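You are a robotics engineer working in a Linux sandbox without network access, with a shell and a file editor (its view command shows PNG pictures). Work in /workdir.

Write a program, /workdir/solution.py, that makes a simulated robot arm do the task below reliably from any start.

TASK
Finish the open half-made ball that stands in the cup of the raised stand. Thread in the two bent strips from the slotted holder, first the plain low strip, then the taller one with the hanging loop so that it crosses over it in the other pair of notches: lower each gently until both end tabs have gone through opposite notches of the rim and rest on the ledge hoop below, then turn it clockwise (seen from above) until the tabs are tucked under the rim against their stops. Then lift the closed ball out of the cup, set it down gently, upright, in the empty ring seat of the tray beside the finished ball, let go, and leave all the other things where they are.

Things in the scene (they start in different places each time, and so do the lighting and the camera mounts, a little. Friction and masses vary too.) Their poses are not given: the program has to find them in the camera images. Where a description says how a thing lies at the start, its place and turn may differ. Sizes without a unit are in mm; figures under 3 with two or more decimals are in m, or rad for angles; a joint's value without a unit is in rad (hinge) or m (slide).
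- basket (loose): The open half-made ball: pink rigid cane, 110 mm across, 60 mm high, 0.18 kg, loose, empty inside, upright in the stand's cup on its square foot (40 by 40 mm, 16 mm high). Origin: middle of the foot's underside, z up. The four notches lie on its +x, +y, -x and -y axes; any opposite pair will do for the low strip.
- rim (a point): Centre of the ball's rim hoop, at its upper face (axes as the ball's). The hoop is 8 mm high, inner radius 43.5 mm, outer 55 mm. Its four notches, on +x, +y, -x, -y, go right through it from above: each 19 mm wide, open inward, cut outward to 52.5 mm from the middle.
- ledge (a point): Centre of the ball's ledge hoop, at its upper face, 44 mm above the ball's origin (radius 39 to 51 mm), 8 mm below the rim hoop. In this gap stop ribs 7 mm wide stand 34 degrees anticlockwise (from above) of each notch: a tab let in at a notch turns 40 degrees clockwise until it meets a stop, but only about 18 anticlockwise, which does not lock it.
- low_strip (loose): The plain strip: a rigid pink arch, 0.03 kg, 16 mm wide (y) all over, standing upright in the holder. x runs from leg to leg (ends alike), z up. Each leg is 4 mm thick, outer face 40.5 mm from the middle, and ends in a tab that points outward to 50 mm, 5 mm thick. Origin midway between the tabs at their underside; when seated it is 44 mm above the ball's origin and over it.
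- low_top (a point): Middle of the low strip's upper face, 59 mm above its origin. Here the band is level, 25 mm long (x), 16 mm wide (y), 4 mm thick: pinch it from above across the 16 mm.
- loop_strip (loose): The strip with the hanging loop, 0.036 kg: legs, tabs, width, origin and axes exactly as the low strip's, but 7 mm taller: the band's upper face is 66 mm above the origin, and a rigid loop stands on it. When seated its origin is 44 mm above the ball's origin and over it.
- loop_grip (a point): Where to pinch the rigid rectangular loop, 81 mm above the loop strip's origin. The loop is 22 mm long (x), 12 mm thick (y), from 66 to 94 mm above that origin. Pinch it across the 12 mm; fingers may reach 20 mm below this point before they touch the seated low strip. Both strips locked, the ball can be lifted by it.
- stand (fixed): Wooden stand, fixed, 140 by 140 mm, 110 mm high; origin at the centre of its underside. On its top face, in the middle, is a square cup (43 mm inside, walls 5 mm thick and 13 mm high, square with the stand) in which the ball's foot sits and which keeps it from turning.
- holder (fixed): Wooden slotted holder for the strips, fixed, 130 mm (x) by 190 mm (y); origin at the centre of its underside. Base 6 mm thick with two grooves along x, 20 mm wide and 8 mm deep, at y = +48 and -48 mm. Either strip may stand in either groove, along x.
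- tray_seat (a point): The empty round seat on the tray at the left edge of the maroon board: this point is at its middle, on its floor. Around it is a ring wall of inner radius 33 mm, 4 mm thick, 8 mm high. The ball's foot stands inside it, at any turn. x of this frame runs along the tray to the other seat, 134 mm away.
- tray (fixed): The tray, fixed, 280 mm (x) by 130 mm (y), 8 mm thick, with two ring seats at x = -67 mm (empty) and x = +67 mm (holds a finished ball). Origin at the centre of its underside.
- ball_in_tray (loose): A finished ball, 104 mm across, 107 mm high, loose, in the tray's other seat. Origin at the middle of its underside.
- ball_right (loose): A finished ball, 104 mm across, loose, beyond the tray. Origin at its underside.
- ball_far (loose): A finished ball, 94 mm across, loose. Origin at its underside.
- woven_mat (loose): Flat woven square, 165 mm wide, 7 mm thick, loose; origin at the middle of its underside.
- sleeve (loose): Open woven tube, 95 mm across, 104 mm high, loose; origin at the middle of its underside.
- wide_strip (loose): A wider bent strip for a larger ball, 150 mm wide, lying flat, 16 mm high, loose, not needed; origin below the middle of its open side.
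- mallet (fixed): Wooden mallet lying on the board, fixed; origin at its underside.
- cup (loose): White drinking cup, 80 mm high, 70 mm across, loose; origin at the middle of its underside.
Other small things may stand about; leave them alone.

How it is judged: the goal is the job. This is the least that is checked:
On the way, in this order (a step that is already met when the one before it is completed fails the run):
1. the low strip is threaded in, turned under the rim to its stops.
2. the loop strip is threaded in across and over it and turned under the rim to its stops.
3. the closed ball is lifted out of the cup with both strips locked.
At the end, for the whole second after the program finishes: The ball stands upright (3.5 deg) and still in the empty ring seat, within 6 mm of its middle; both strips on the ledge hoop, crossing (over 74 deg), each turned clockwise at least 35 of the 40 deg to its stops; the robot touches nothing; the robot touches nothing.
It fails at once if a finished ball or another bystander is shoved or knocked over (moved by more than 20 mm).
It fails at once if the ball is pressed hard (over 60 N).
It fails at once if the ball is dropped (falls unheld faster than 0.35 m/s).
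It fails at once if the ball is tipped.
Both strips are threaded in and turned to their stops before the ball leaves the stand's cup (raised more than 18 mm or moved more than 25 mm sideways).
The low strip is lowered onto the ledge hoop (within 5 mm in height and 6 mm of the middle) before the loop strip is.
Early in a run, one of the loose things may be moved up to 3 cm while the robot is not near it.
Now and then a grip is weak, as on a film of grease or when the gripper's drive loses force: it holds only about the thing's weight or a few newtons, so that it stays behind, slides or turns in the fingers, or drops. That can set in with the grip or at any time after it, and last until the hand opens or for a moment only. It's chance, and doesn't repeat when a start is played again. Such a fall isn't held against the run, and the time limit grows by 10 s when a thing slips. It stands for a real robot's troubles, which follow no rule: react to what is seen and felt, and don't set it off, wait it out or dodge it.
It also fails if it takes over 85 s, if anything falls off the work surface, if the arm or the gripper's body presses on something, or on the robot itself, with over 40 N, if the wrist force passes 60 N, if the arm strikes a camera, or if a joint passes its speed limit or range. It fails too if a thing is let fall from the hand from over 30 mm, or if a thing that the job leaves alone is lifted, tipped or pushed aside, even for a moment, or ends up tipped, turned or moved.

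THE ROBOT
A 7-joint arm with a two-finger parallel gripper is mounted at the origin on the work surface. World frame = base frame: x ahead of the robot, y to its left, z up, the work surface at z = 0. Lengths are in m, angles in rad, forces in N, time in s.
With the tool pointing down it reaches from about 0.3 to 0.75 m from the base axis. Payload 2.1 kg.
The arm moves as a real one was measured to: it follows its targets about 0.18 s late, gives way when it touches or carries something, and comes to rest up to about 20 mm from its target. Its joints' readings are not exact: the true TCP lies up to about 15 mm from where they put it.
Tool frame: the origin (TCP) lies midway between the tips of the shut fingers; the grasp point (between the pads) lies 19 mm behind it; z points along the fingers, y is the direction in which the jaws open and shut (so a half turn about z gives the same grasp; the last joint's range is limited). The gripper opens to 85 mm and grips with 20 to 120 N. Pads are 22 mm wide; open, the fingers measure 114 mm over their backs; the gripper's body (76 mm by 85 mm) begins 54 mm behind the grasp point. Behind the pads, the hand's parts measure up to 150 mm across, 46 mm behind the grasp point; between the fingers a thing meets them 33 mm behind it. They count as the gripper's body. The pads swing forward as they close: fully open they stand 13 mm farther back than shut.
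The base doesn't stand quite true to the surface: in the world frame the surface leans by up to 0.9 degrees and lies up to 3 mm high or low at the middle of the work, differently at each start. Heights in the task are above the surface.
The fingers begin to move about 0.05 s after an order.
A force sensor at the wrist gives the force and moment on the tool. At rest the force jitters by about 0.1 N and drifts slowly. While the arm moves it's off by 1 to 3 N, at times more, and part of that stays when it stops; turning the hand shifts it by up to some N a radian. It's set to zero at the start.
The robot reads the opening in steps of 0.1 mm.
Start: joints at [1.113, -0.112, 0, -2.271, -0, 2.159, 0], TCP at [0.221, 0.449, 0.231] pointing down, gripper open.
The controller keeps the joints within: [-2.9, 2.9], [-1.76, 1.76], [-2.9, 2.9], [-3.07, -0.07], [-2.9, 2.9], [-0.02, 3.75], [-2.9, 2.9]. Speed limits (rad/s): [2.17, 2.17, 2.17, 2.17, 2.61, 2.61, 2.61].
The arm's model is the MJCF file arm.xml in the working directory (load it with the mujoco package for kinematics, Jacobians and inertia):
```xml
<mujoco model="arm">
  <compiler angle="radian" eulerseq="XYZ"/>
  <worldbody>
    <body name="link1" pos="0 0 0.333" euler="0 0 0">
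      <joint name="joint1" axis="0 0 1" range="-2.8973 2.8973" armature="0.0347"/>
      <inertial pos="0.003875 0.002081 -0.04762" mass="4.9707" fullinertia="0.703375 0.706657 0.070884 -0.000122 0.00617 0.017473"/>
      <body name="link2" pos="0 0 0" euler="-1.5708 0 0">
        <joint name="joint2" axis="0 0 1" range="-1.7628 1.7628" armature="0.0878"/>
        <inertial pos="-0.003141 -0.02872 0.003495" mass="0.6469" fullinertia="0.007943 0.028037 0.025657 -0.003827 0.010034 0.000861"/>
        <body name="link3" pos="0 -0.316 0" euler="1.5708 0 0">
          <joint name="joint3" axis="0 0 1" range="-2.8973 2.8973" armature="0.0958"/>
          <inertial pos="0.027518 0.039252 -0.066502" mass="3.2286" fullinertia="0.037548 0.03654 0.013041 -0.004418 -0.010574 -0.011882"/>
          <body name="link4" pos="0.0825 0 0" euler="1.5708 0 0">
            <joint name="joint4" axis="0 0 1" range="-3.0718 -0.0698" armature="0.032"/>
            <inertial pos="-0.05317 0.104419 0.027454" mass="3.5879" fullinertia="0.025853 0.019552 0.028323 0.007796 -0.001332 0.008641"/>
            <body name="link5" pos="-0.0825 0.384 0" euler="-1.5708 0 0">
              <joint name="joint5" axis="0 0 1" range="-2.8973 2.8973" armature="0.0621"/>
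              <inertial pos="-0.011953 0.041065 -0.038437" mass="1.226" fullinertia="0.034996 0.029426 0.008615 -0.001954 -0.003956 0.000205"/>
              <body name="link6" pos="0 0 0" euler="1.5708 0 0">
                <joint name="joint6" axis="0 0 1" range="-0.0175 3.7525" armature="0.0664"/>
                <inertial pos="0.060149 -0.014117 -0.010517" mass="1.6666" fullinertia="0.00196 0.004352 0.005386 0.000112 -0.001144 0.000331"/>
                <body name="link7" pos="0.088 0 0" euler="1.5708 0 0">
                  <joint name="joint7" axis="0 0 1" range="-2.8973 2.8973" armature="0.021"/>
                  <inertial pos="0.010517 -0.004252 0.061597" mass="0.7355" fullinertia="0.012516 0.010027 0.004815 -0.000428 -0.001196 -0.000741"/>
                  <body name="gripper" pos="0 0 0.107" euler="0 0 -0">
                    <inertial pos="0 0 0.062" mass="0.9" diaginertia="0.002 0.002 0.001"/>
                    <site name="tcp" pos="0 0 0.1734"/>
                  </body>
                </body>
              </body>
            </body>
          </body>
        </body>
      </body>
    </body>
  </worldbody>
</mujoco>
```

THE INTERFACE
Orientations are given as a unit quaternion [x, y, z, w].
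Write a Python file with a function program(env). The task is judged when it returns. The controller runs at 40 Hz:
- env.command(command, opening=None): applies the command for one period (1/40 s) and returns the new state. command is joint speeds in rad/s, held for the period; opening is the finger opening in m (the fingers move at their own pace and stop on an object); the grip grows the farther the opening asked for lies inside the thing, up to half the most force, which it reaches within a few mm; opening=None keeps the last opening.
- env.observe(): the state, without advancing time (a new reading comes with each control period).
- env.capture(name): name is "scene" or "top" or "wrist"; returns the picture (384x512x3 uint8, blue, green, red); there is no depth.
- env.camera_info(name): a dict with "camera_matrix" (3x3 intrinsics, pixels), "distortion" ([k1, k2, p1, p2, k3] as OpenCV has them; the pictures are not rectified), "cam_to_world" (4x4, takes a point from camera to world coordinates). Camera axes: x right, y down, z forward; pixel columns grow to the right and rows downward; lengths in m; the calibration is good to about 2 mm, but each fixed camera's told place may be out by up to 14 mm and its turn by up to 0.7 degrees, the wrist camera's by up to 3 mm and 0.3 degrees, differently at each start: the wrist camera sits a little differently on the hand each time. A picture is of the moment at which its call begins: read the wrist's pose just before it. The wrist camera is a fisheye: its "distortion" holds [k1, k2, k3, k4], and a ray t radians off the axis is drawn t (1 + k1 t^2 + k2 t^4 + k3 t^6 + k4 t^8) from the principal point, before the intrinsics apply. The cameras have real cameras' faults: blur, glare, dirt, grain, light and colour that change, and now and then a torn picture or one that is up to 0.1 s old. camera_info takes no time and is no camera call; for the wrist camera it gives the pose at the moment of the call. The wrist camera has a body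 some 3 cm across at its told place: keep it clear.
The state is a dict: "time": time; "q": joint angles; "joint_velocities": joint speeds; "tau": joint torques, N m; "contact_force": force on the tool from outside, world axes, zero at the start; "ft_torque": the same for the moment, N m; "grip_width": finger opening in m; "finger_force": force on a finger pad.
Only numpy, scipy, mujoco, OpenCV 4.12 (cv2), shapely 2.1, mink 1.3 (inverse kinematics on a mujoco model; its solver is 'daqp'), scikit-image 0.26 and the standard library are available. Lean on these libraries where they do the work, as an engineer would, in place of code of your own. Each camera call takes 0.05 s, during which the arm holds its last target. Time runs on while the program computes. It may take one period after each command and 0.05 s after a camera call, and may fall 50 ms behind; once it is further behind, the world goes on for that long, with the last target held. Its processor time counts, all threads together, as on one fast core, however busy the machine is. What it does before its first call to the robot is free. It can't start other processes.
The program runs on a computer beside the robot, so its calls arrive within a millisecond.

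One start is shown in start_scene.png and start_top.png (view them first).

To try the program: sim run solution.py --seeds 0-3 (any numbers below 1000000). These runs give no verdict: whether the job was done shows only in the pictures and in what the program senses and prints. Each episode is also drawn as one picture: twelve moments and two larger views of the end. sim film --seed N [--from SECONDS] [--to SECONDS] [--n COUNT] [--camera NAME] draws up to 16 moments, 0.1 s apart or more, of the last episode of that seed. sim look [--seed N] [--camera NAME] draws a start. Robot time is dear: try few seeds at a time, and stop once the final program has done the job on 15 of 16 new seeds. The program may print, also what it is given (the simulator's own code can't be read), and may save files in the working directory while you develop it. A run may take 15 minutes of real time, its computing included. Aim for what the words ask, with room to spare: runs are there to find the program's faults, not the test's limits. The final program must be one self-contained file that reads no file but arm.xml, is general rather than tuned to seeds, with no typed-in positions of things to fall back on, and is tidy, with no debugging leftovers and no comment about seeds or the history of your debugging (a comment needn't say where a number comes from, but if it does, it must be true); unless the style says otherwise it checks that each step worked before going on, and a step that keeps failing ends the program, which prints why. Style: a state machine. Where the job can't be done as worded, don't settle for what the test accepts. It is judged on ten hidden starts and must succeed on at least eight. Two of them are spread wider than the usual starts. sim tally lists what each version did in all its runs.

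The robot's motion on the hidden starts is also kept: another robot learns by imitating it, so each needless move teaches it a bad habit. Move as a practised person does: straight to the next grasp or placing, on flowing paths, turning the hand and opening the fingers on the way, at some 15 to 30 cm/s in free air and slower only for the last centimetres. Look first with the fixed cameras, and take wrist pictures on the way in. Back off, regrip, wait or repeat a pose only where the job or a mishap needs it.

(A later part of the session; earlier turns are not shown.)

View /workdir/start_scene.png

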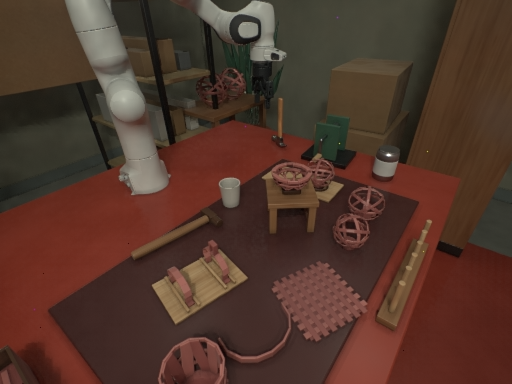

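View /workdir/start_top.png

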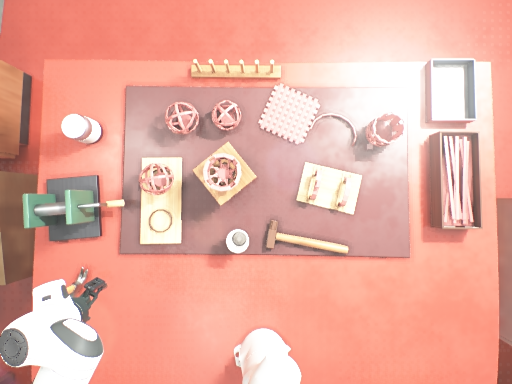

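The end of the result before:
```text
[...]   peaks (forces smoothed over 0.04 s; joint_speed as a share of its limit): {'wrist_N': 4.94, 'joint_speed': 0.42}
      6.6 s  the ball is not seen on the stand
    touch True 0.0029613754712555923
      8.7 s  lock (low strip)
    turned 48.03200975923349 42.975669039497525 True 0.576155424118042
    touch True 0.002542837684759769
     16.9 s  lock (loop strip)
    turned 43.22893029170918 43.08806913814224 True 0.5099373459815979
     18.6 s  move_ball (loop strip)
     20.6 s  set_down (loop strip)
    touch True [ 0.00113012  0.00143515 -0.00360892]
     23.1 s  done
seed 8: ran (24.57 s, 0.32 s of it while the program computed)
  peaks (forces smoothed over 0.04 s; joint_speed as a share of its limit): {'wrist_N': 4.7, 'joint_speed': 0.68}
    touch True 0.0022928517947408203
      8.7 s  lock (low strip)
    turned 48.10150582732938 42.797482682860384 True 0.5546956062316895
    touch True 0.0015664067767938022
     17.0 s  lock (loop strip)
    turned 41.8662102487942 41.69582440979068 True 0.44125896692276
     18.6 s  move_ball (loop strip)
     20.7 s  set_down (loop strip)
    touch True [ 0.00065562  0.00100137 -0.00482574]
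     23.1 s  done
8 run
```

```bash
cd /workdir; python dev/show.py 0 f 2 9; python dev/show.py 0 s 7 9 3; for s in 4 6 7; do echo $s; python dev/show.py $s f 5 9; done; python dev/show.py 0 p 5 9
```

View /workdir/m.png

```text
2.35 follow         n= 48 m=0.99 [ 469.52 -308.55   33.68    0.66   -0.23  -13.07] hand [378.   7. 229.]
2.35 look_at_holder n= 76 m=0.44 [ 484.13 -264.72   40.26    0.68   -0.2   -13.43] hand [378.   7. 229.]
2.62 follow         n= 62 m=0.94 [ 470.24 -313.57   32.47    0.7     0.21  -13.08] hand [408. -75. 228.]
2.62 look_at_holder n=132 m=0.42 [ 483.22 -267.19   38.84    0.66    0.25  -14.22] hand [408. -75. 228.]
2.90 follow         n= 90 m=0.78 [ 471.5  -320.22   27.22    0.22   -0.15  -13.24] hand [ 440. -154.  241.]
2.90 look_at_holder n=125 m=0.28 [ 485.49 -274.09   33.38    0.21   -0.14  -13.18] hand [ 440. -154.  241.]
3.17 follow         n= 99 m=0.89 [ 471.03 -323.17   24.88    0.09   -0.35  -13.21] hand [ 465. -219.  245.]
3.17 look_at_holder n= 99 m=0.23 [ 485.64 -275.93   31.08    0.07   -0.34  -13.15] hand [ 465. -219.  245.]
3.45 follow         n= 94 m=0.84 [ 471.01 -323.84   21.5    -0.34   -1.46  -13.22] hand [ 480. -261.  190.]
3.45 look_at_holder n=111 m=0.41 [ 485.42 -277.27   27.65   -0.36   -1.45  -13.11] hand [ 480. -261.  190.]
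3.55 follow         n= 92 m=0.81 [ 470.96 -323.77   20.87   -0.44   -1.61  -13.21] hand [ 483. -269.  166.]
3.55 look_at_holder n=104 m=0.43 [ 485.73 -277.55   26.98   -0.47   -1.6   -13.22] hand [ 483. -269.  166.]
3.75 follow         n= 74 m=0.81 [ 470.89 -323.39   19.98   -0.32   -1.17  -13.32] hand [ 485. -276.  125.]
3.75 look_at_holder n= 99 m=0.46 [ 485.6  -276.91   26.12   -0.29   -1.19  -12.75] hand [ 485. -276.  125.]
3.95 follow         n= 74 m=0.81 [ 470.66 -322.93   19.62   -0.37   -1.09  -13.26] hand [ 486. -277.  103.]
3.95 look_at_holder n= 96 m=0.44 [ 485.32 -276.88   25.69   -0.36   -1.08  -13.37] hand [ 486. -277.  103.]
5.03 look_at_grip   n= 60 m=0.42 [ -0.91  -0.1  -42.94   0.14   0.05  -0.12] hand [ 486. -277.   85.]
5.22 look_at_grip   n= 60 m=0.16 [  2.54  -0.09 -43.01   0.     0.04   0.02] hand [ 487. -274.  133.]
5.42 look_at_grip   n= 60 m=0.14 [  2.11  -0.05 -43.05  -0.01   0.02   0.  ] hand [ 495. -252.  184.]
5.62 look_at_grip   n= 60 m=0.45 [ -2.11   0.45 -42.83   0.15   0.06  -0.12] hand [ 512. -204.  234.]
5.83 look_at_grip   n= 61 m=0.45 [ -2.13   0.35 -42.72   0.13   0.06  -0.09] hand [ 531. -151.  267.]
6.03 look_at_grip   n= 61 m=0.38 [ -1.26   0.41 -42.76   0.14   0.12  -0.09] hand [552. -98. 271.]
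6.22 look_at_grip   n= 62 m=0.43 [ -1.2    0.15 -42.87   0.13   0.09  -0.12] hand [572. -45. 270.]
6.42 look_at_grip   n= 60 m=0.52 [ -0.91   0.18 -43.35   0.09  -0.08  -0.09] hand [589.  -1. 267.]
6.42 follow         n=161 m=0.77 [590.11  20.27 175.19  -2.61   0.44  39.2 ] hand [589.  -1. 267.]
6.55 look_at_grip   n= 60 m=0.59 [ -1.14   0.24 -43.1    0.12   0.03  -0.08] hand [594.  14. 264.]
6.55 follow         n=204 m=0.78 [590.34  21.1  175.01  -1.52  -0.4   38.97] hand [594.  14. 264.]
6.75 look_at_grip   n= 60 m=0.55 [ -0.92   0.27 -43.13   0.13  -0.05  -0.11] hand [595.  19. 261.]
6.75 follow         n=211 m=0.77 [590.25  21.53 175.07  -0.88  -0.65  39.14] hand [595.  19. 261.]
6.95 look_at_grip   n= 60 m=0.63 [ -1.22   0.26 -43.13   0.13   0.03  -0.13] hand [592.  23. 259.]
6.95 follow         n=208 m=0.76 [590.25  21.69 174.99  -0.76  -0.46  39.25] hand [592.  23. 259.]
7.10 follow         n=206 m=0.77 [590.25  21.87 174.98  -0.32  -0.35  39.31] hand [591.  23. 259.]
7.25 follow         n=208 m=0.77 [590.25  21.88 174.81  -0.53  -0.5   39.24] hand [591.  23. 259.]
7.40 follow         n=208 m=0.75 [590.21  21.94 174.86  -0.39  -0.6   39.22] hand [591.  24. 255.]
7.55 follow         n=203 m=0.80 [590.21  21.76 173.84  -1.49  -0.62  39.21] hand [591.  24. 250.]
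7.08 [591.3  23.5 258.8  39.2] [ 0.4 -0.7 -0.2 -0.1  0.1 -0. ] [ 0.1 -0.  -0.3] [ 0.01  0.04 -0.01] 13.9 58.5
7.20 [591.4  23.2 258.8  39.3] [ 0.7 -0.9 -0.2 -0.3  0.   0. ] [ 0.1  0.2 -0.2] [ 0.03  0.03 -0.01] 13.9 58.5
7.33 [591.3  24.1 257.6  39.3] [ 0.7  0.2  0.1 -0.2 -0.   0.1] [0.6 0.1 0. ] [0.01 0.02 0.  ] 13.9 58.5
7.40 [590.9  24.4 255.4  39.4] [ 0.3  0.7  0.3 -0.2  0.   0.1] [0.1 0.1 0.3] [ 0.01  0.03 -0.  ] 13.9 58.5
7.53 [590.8  23.8 251.1  39.4] [ 0.1  0.2  0.6 -0.1 -0.   0.1] [ 0.4  0.3 -0.4] [-0.01  0.02  0.01] 13.9 58.5
7.65 [590.8  23.  246.2  39.4] [ 0.2 -0.3  0.5 -0.1 -0.   0. ] [-0.1 -0.3 -0.4] [-0.01  0.03  0.  ] 13.9 58.5
7.72 [590.8  22.9 243.2  39.4] [ 0.1 -0.4  0.3 -0.1 -0.   0. ] [-0.1  0.2 -0.7] [-0.02  0.02 -0.  ] 13.9 58.5
7.80 [590.9  23.  240.6  39.3] [ 0.2 -0.2  0.1 -0.1 -0.   0. ] [ 0.4  0.5 -0.5] [ 0.02  0.04 -0.01] 13.9 58.5
7.88 [590.9  23.1 238.9  39.4] [ 0.2 -0.1 -0.1 -0.  -0.   0. ] [ 0.4  0.3 -0.3] [-0.01  0.03 -0.  ] 13.9 58.5
7.95 [590.8  23.2 238.   39.4] [ 0.2 -0.  -0.2  0.  -0.   0.1] [ 0.2  0.1 -0.2] [-0.02  0.04  0.  ] 13.9 58.5
8.03 [590.7  23.2 237.2  39.4] [ 0.  -0.1 -0.2  0.   0.   0.1] [ 0.2 -0.  -0.3] [-0.01  0.04 -0.01] 13.9 58.5
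8.10 [590.6  23.  236.1  39.4] [-0.1 -0.2 -0.   0.   0.   0. ] [0.4 0.3 0. ] [-0.01  0.03 -0.  ] 13.9 58.5
8.18 [590.7  23.  234.6  39.4] [-0.1 -0.2  0.2  0.  -0.   0. ] [ 0.   0.2 -0.2] [-0.01  0.04  0.01] 13.9 58.5
8.25 [590.7  23.  232.9  39.4] [-0.  -0.2  0.3  0.  -0.   0. ] [ 0.2 -0.4 -0. ] [-0.02  0.02 -0.  ] 13.9 58.5
8.32 [590.8  23.  231.   39.4] [ 0.  -0.1  0.2  0.  -0.   0. ] [ 0.2 -0.8  0.1] [0.   0.03 0.  ] 13.9 58.5
8.40 [590.8  23.  229.   39.4] [ 0.1 -0.1  0.1  0.  -0.   0. ] [ 0.  -0.1  0.1] [0.01 0.03 0.01] 13.9 58.5
8.47 [590.9  23.  227.   39.3] [ 0.1 -0.  -0.1  0.   0.   0. ] [ 0.1 -0.2 -0.1] [ 0.01  0.03 -0.01] 13.9 58.5
8.55 [590.9  23.  225.   39.3] [ 0.1 -0.  -0.2  0.   0.   0. ] [ 0.2 -0.  -0.5] [-0.    0.03 -0.01] 13.9 58.5
8.62 [590.9  23.  223.1  39.3] [ 0.1 -0.1 -0.1  0.   0.   0. ] [-0.2 -0.8  0.5] [-0.03  0.09  0.01] 13.9 58.6
8.70 [591.4  23.  222.8  39.3] [ 0.4  0.   0.1  0.  -0.1  0. ] [-0.7  0.3  3.2] [0.12 0.28 0.01] 13.9 58.8
8.78 [591.3  23.  222.9  39.3] [ 0.3  0.   0.2  0.  -0.1  0. ] [ 0.2 -0.1  1. ] [-0.    0.19  0.01] 13.9 58.6
8.85 [591.2  22.9 223.1  39.3] [ 0.1 -0.   0.4  0.  -0.1 -0. ] [-0.1 -0.1  1.2] [-0.05  0.13  0.01] 13.9 58.6
8.93 [591.2  22.9 223.1  39.3] [ 0.1 -0.   0.4  0.  -0.1 -0. ] [-0.3 -0.1  1.2] [-0.02  0.16 -0.  ] 13.9 58.6
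4
5.42 look_at_grip   n= 62 m=0.67 [  0.01   0.23 -42.98   0.06   0.02  -0.08] hand [ 495. -387.   85.]
5.62 look_at_grip   n= 60 m=0.56 [ -0.05   0.39 -42.9    0.1    0.01  -0.14] hand [ 495. -386.  132.]
5.82 look_at_grip   n= 62 m=0.52 [  0.06   0.21 -43.21  -0.01  -0.02  -0.05] hand [ 499. -373.  184.]
6.02 look_at_grip   n= 61 m=0.55 [ -0.03   0.19 -42.99   0.01   0.01  -0.06] hand [ 511. -338.  234.]
6.22 look_at_grip   n= 61 m=0.54 [ -0.07   0.2  -42.94   0.01   0.    -0.06] hand [ 528. -285.  266.]
6.42 look_at_grip   n= 61 m=0.52 [ -0.13   0.53 -42.95   0.11   0.03  -0.09] hand [ 547. -228.  269.]
6.62 look_at_grip   n= 62 m=0.49 [ -0.     0.53 -43.02   0.14  -0.01  -0.13] hand [ 566. -172.  269.]
6.82 look_at_grip   n= 62 m=0.46 [ -0.02   0.53 -43.04   0.13  -0.02  -0.12] hand [ 586. -114.  269.]
7.02 look_at_grip   n= 63 m=0.49 [ -0.18   0.35 -42.92   0.14   0.    -0.18] hand [604. -57. 269.]
7.22 look_at_grip   n= 63 m=0.50 [ -0.49   0.28 -42.72   0.13   0.08  -0.14] hand [623.  -1. 269.]
7.42 look_at_grip   n= 62 m=0.62 [ -0.49   0.13 -42.77   0.     0.07  -0.05] hand [639.  44. 269.]
7.62 look_at_grip   n= 62 m=0.72 [ -0.54   0.08 -42.71  -0.03   0.1   -0.03] hand [647.  68. 264.]
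7.62 follow         n=196 m=0.81 [646.45  75.57 171.     0.24  -2.16  42.27] hand [647.  68. 264.]
7.82 look_at_grip   n= 62 m=0.73 [ -0.43   0.17 -42.76   0.06   0.07  -0.05] hand [649.  73. 260.]
7.82 follow         n=205 m=0.82 [646.53  75.89 170.78   0.63  -2.4   42.25] hand [649.  73. 260.]
7.97 follow         n=203 m=0.82 [646.45  75.96 170.93   0.78  -2.28  42.34] hand [649.  73. 259.]
8.12 follow         n=208 m=0.79 [646.39  75.98 171.16   0.1   -2.13  42.27] hand [646.  74. 256.]
8.27 follow         n=207 m=0.79 [646.45  76.16 171.25   0.4   -2.03  42.22] hand [645.  76. 251.]
8.42 follow         n=199 m=0.74 [646.42  76.28 171.32   0.4   -2.11  42.34] hand [644.  75. 245.]
6
5.13 look_at_grip   n= 62 m=0.57 [ -0.43   0.29 -43.11   0.16   0.05  -0.05] hand [ 521. -228.   87.]
5.33 look_at_grip   n= 62 m=0.45 [ -0.49   0.64 -43.16   0.03   0.1   -0.07] hand [ 520. -227.  134.]
5.53 look_at_grip   n= 63 m=0.47 [ -0.6    0.13 -43.02   0.08   0.05  -0.  ] hand [ 521. -220.  186.]
5.73 look_at_grip   n= 63 m=0.58 [ -0.8    0.2  -42.96   0.02   0.06   0.03] hand [ 524. -182.  236.]
5.93 look_at_grip   n= 62 m=0.60 [ -0.97   0.39 -42.86   0.14   0.1   -0.11] hand [ 527. -129.  269.]
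6.13 look_at_grip   n= 63 m=0.62 [ -0.56   0.33 -43.01   0.04   0.05  -0.02] hand [531. -77. 273.]
6.33 look_at_grip   n= 63 m=0.53 [ -0.06   0.13 -43.2   -0.02  -0.09  -0.  ] hand [534. -28. 269.]
6.33 follow         n=163 m=0.69 [538.52  -7.48 176.12  -0.99  -0.89   7.71] hand [534. -28. 269.]
6.46 look_at_grip   n= 63 m=0.58 [ -0.56   0.26 -43.35   0.03   0.04  -0.04] hand [535.  -9. 265.]
6.46 follow         n=204 m=0.59 [538.84  -2.5  174.16   0.15  -1.3    8.51] hand [535.  -9. 265.]
6.66 look_at_grip   n= 63 m=0.51 [ -0.29   0.4  -43.27   0.11   0.    -0.04] hand [536.  -5. 262.]
6.66 follow         n=203 m=0.73 [538.51  -6.49 175.95   0.85  -0.62   7.85] hand [536.  -5. 262.]
6.86 look_at_grip   n= 63 m=0.52 [ -0.4    0.34 -43.28   0.04  -0.02  -0.01] hand [538.  -5. 259.]
6.86 follow         n=207 m=0.75 [538.5   -6.41 176.     1.17  -0.47   7.92] hand [538.  -5. 259.]
6.96 follow         n=207 m=0.71 [538.52  -6.55 176.08   0.74  -0.68   7.92] hand [538.  -5. 259.]
7.11 follow         n=207 m=0.72 [538.51  -6.49 175.79   0.8   -0.52   7.86] hand [538.  -5. 259.]
7.26 follow         n=206 m=0.76 [538.46  -6.52 175.87   1.06  -0.85   7.9 ] hand [537.  -7. 257.]
7.41 follow         n=201 m=0.72 [538.4   -6.3  175.87   1.71  -0.35   7.84] hand [537.  -7. 252.]
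7
5.07 look_at_grip   n= 64 m=0.70 [ -0.99   0.07 -43.23   0.1    0.13  -0.05] hand [ 496. -239.  128.]
5.27 look_at_grip   n= 64 m=0.71 [ -1.04   0.12 -43.22   0.13   0.16  -0.11] hand [ 501. -220.  180.]
5.47 look_at_grip   n= 64 m=0.76 [ -1.01   0.24 -43.23   0.12   0.13  -0.02] hand [ 512. -179.  230.]
5.67 look_at_grip   n= 64 m=0.67 [ -1.     0.2  -43.24   0.11   0.09  -0.04] hand [ 526. -129.  262.]
5.87 look_at_grip   n= 64 m=0.57 [ -1.2    0.22 -42.9    0.1    0.15  -0.04] hand [542. -80. 267.]
6.07 look_at_grip   n= 64 m=0.46 [ -0.95   0.11 -43.14  -0.     0.04  -0.  ] hand [558. -29. 266.]
6.27 look_at_grip   n= 64 m=0.48 [ -1.06   0.05 -43.15   0.01   0.14   0.01] hand [573.  20. 266.]
6.47 look_at_grip   n= 64 m=0.66 [ -0.55   0.02 -43.25   0.    -0.06  -0.04] hand [584.  56. 262.]
6.47 follow         n=164 m=0.83 [589.65  70.77 173.5   -1.14  -2.02 -11.11] hand [584.  56. 262.]
6.62 look_at_grip   n= 63 m=0.63 [ -0.8    0.1  -43.16   0.06   0.04  -0.06] hand [588.  67. 258.]
6.62 follow         n=197 m=0.84 [589.46  71.11 174.02   0.21  -2.02 -10.8 ] hand [588.  67. 258.]
6.82 look_at_grip   n= 63 m=0.71 [ -0.82   0.15 -43.14   0.08   0.04  -0.06] hand [589.  69. 257.]
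6.82 follow         n=199 m=0.78 [589.44  71.1  174.01  -0.04  -2.65 -11.04] hand [589.  69. 257.]
7.03 look_at_grip   n= 63 m=0.68 [ -0.72   0.14 -43.14   0.07  -0.01  -0.08] hand [588.  71. 258.]
7.03 follow         n=206 m=0.82 [589.3   71.67 174.16   0.31  -2.68 -11.21] hand [588.  71. 258.]
7.16 follow         n=206 m=0.82 [589.64  71.27 173.84   0.41  -2.35 -10.91] hand [588.  71. 258.]
7.31 follow         n=208 m=0.81 [589.59  71.3  173.95   0.49  -2.42 -10.93] hand [587.  72. 258.]
7.46 follow         n=208 m=0.78 [589.56  71.24 173.97   0.18  -2.85 -11.1 ] hand [587.  72. 255.]
7.61 follow         n=203 m=0.78 [589.56  71.34 173.89   0.29  -2.71 -11.04] hand [587.  72. 249.]
```

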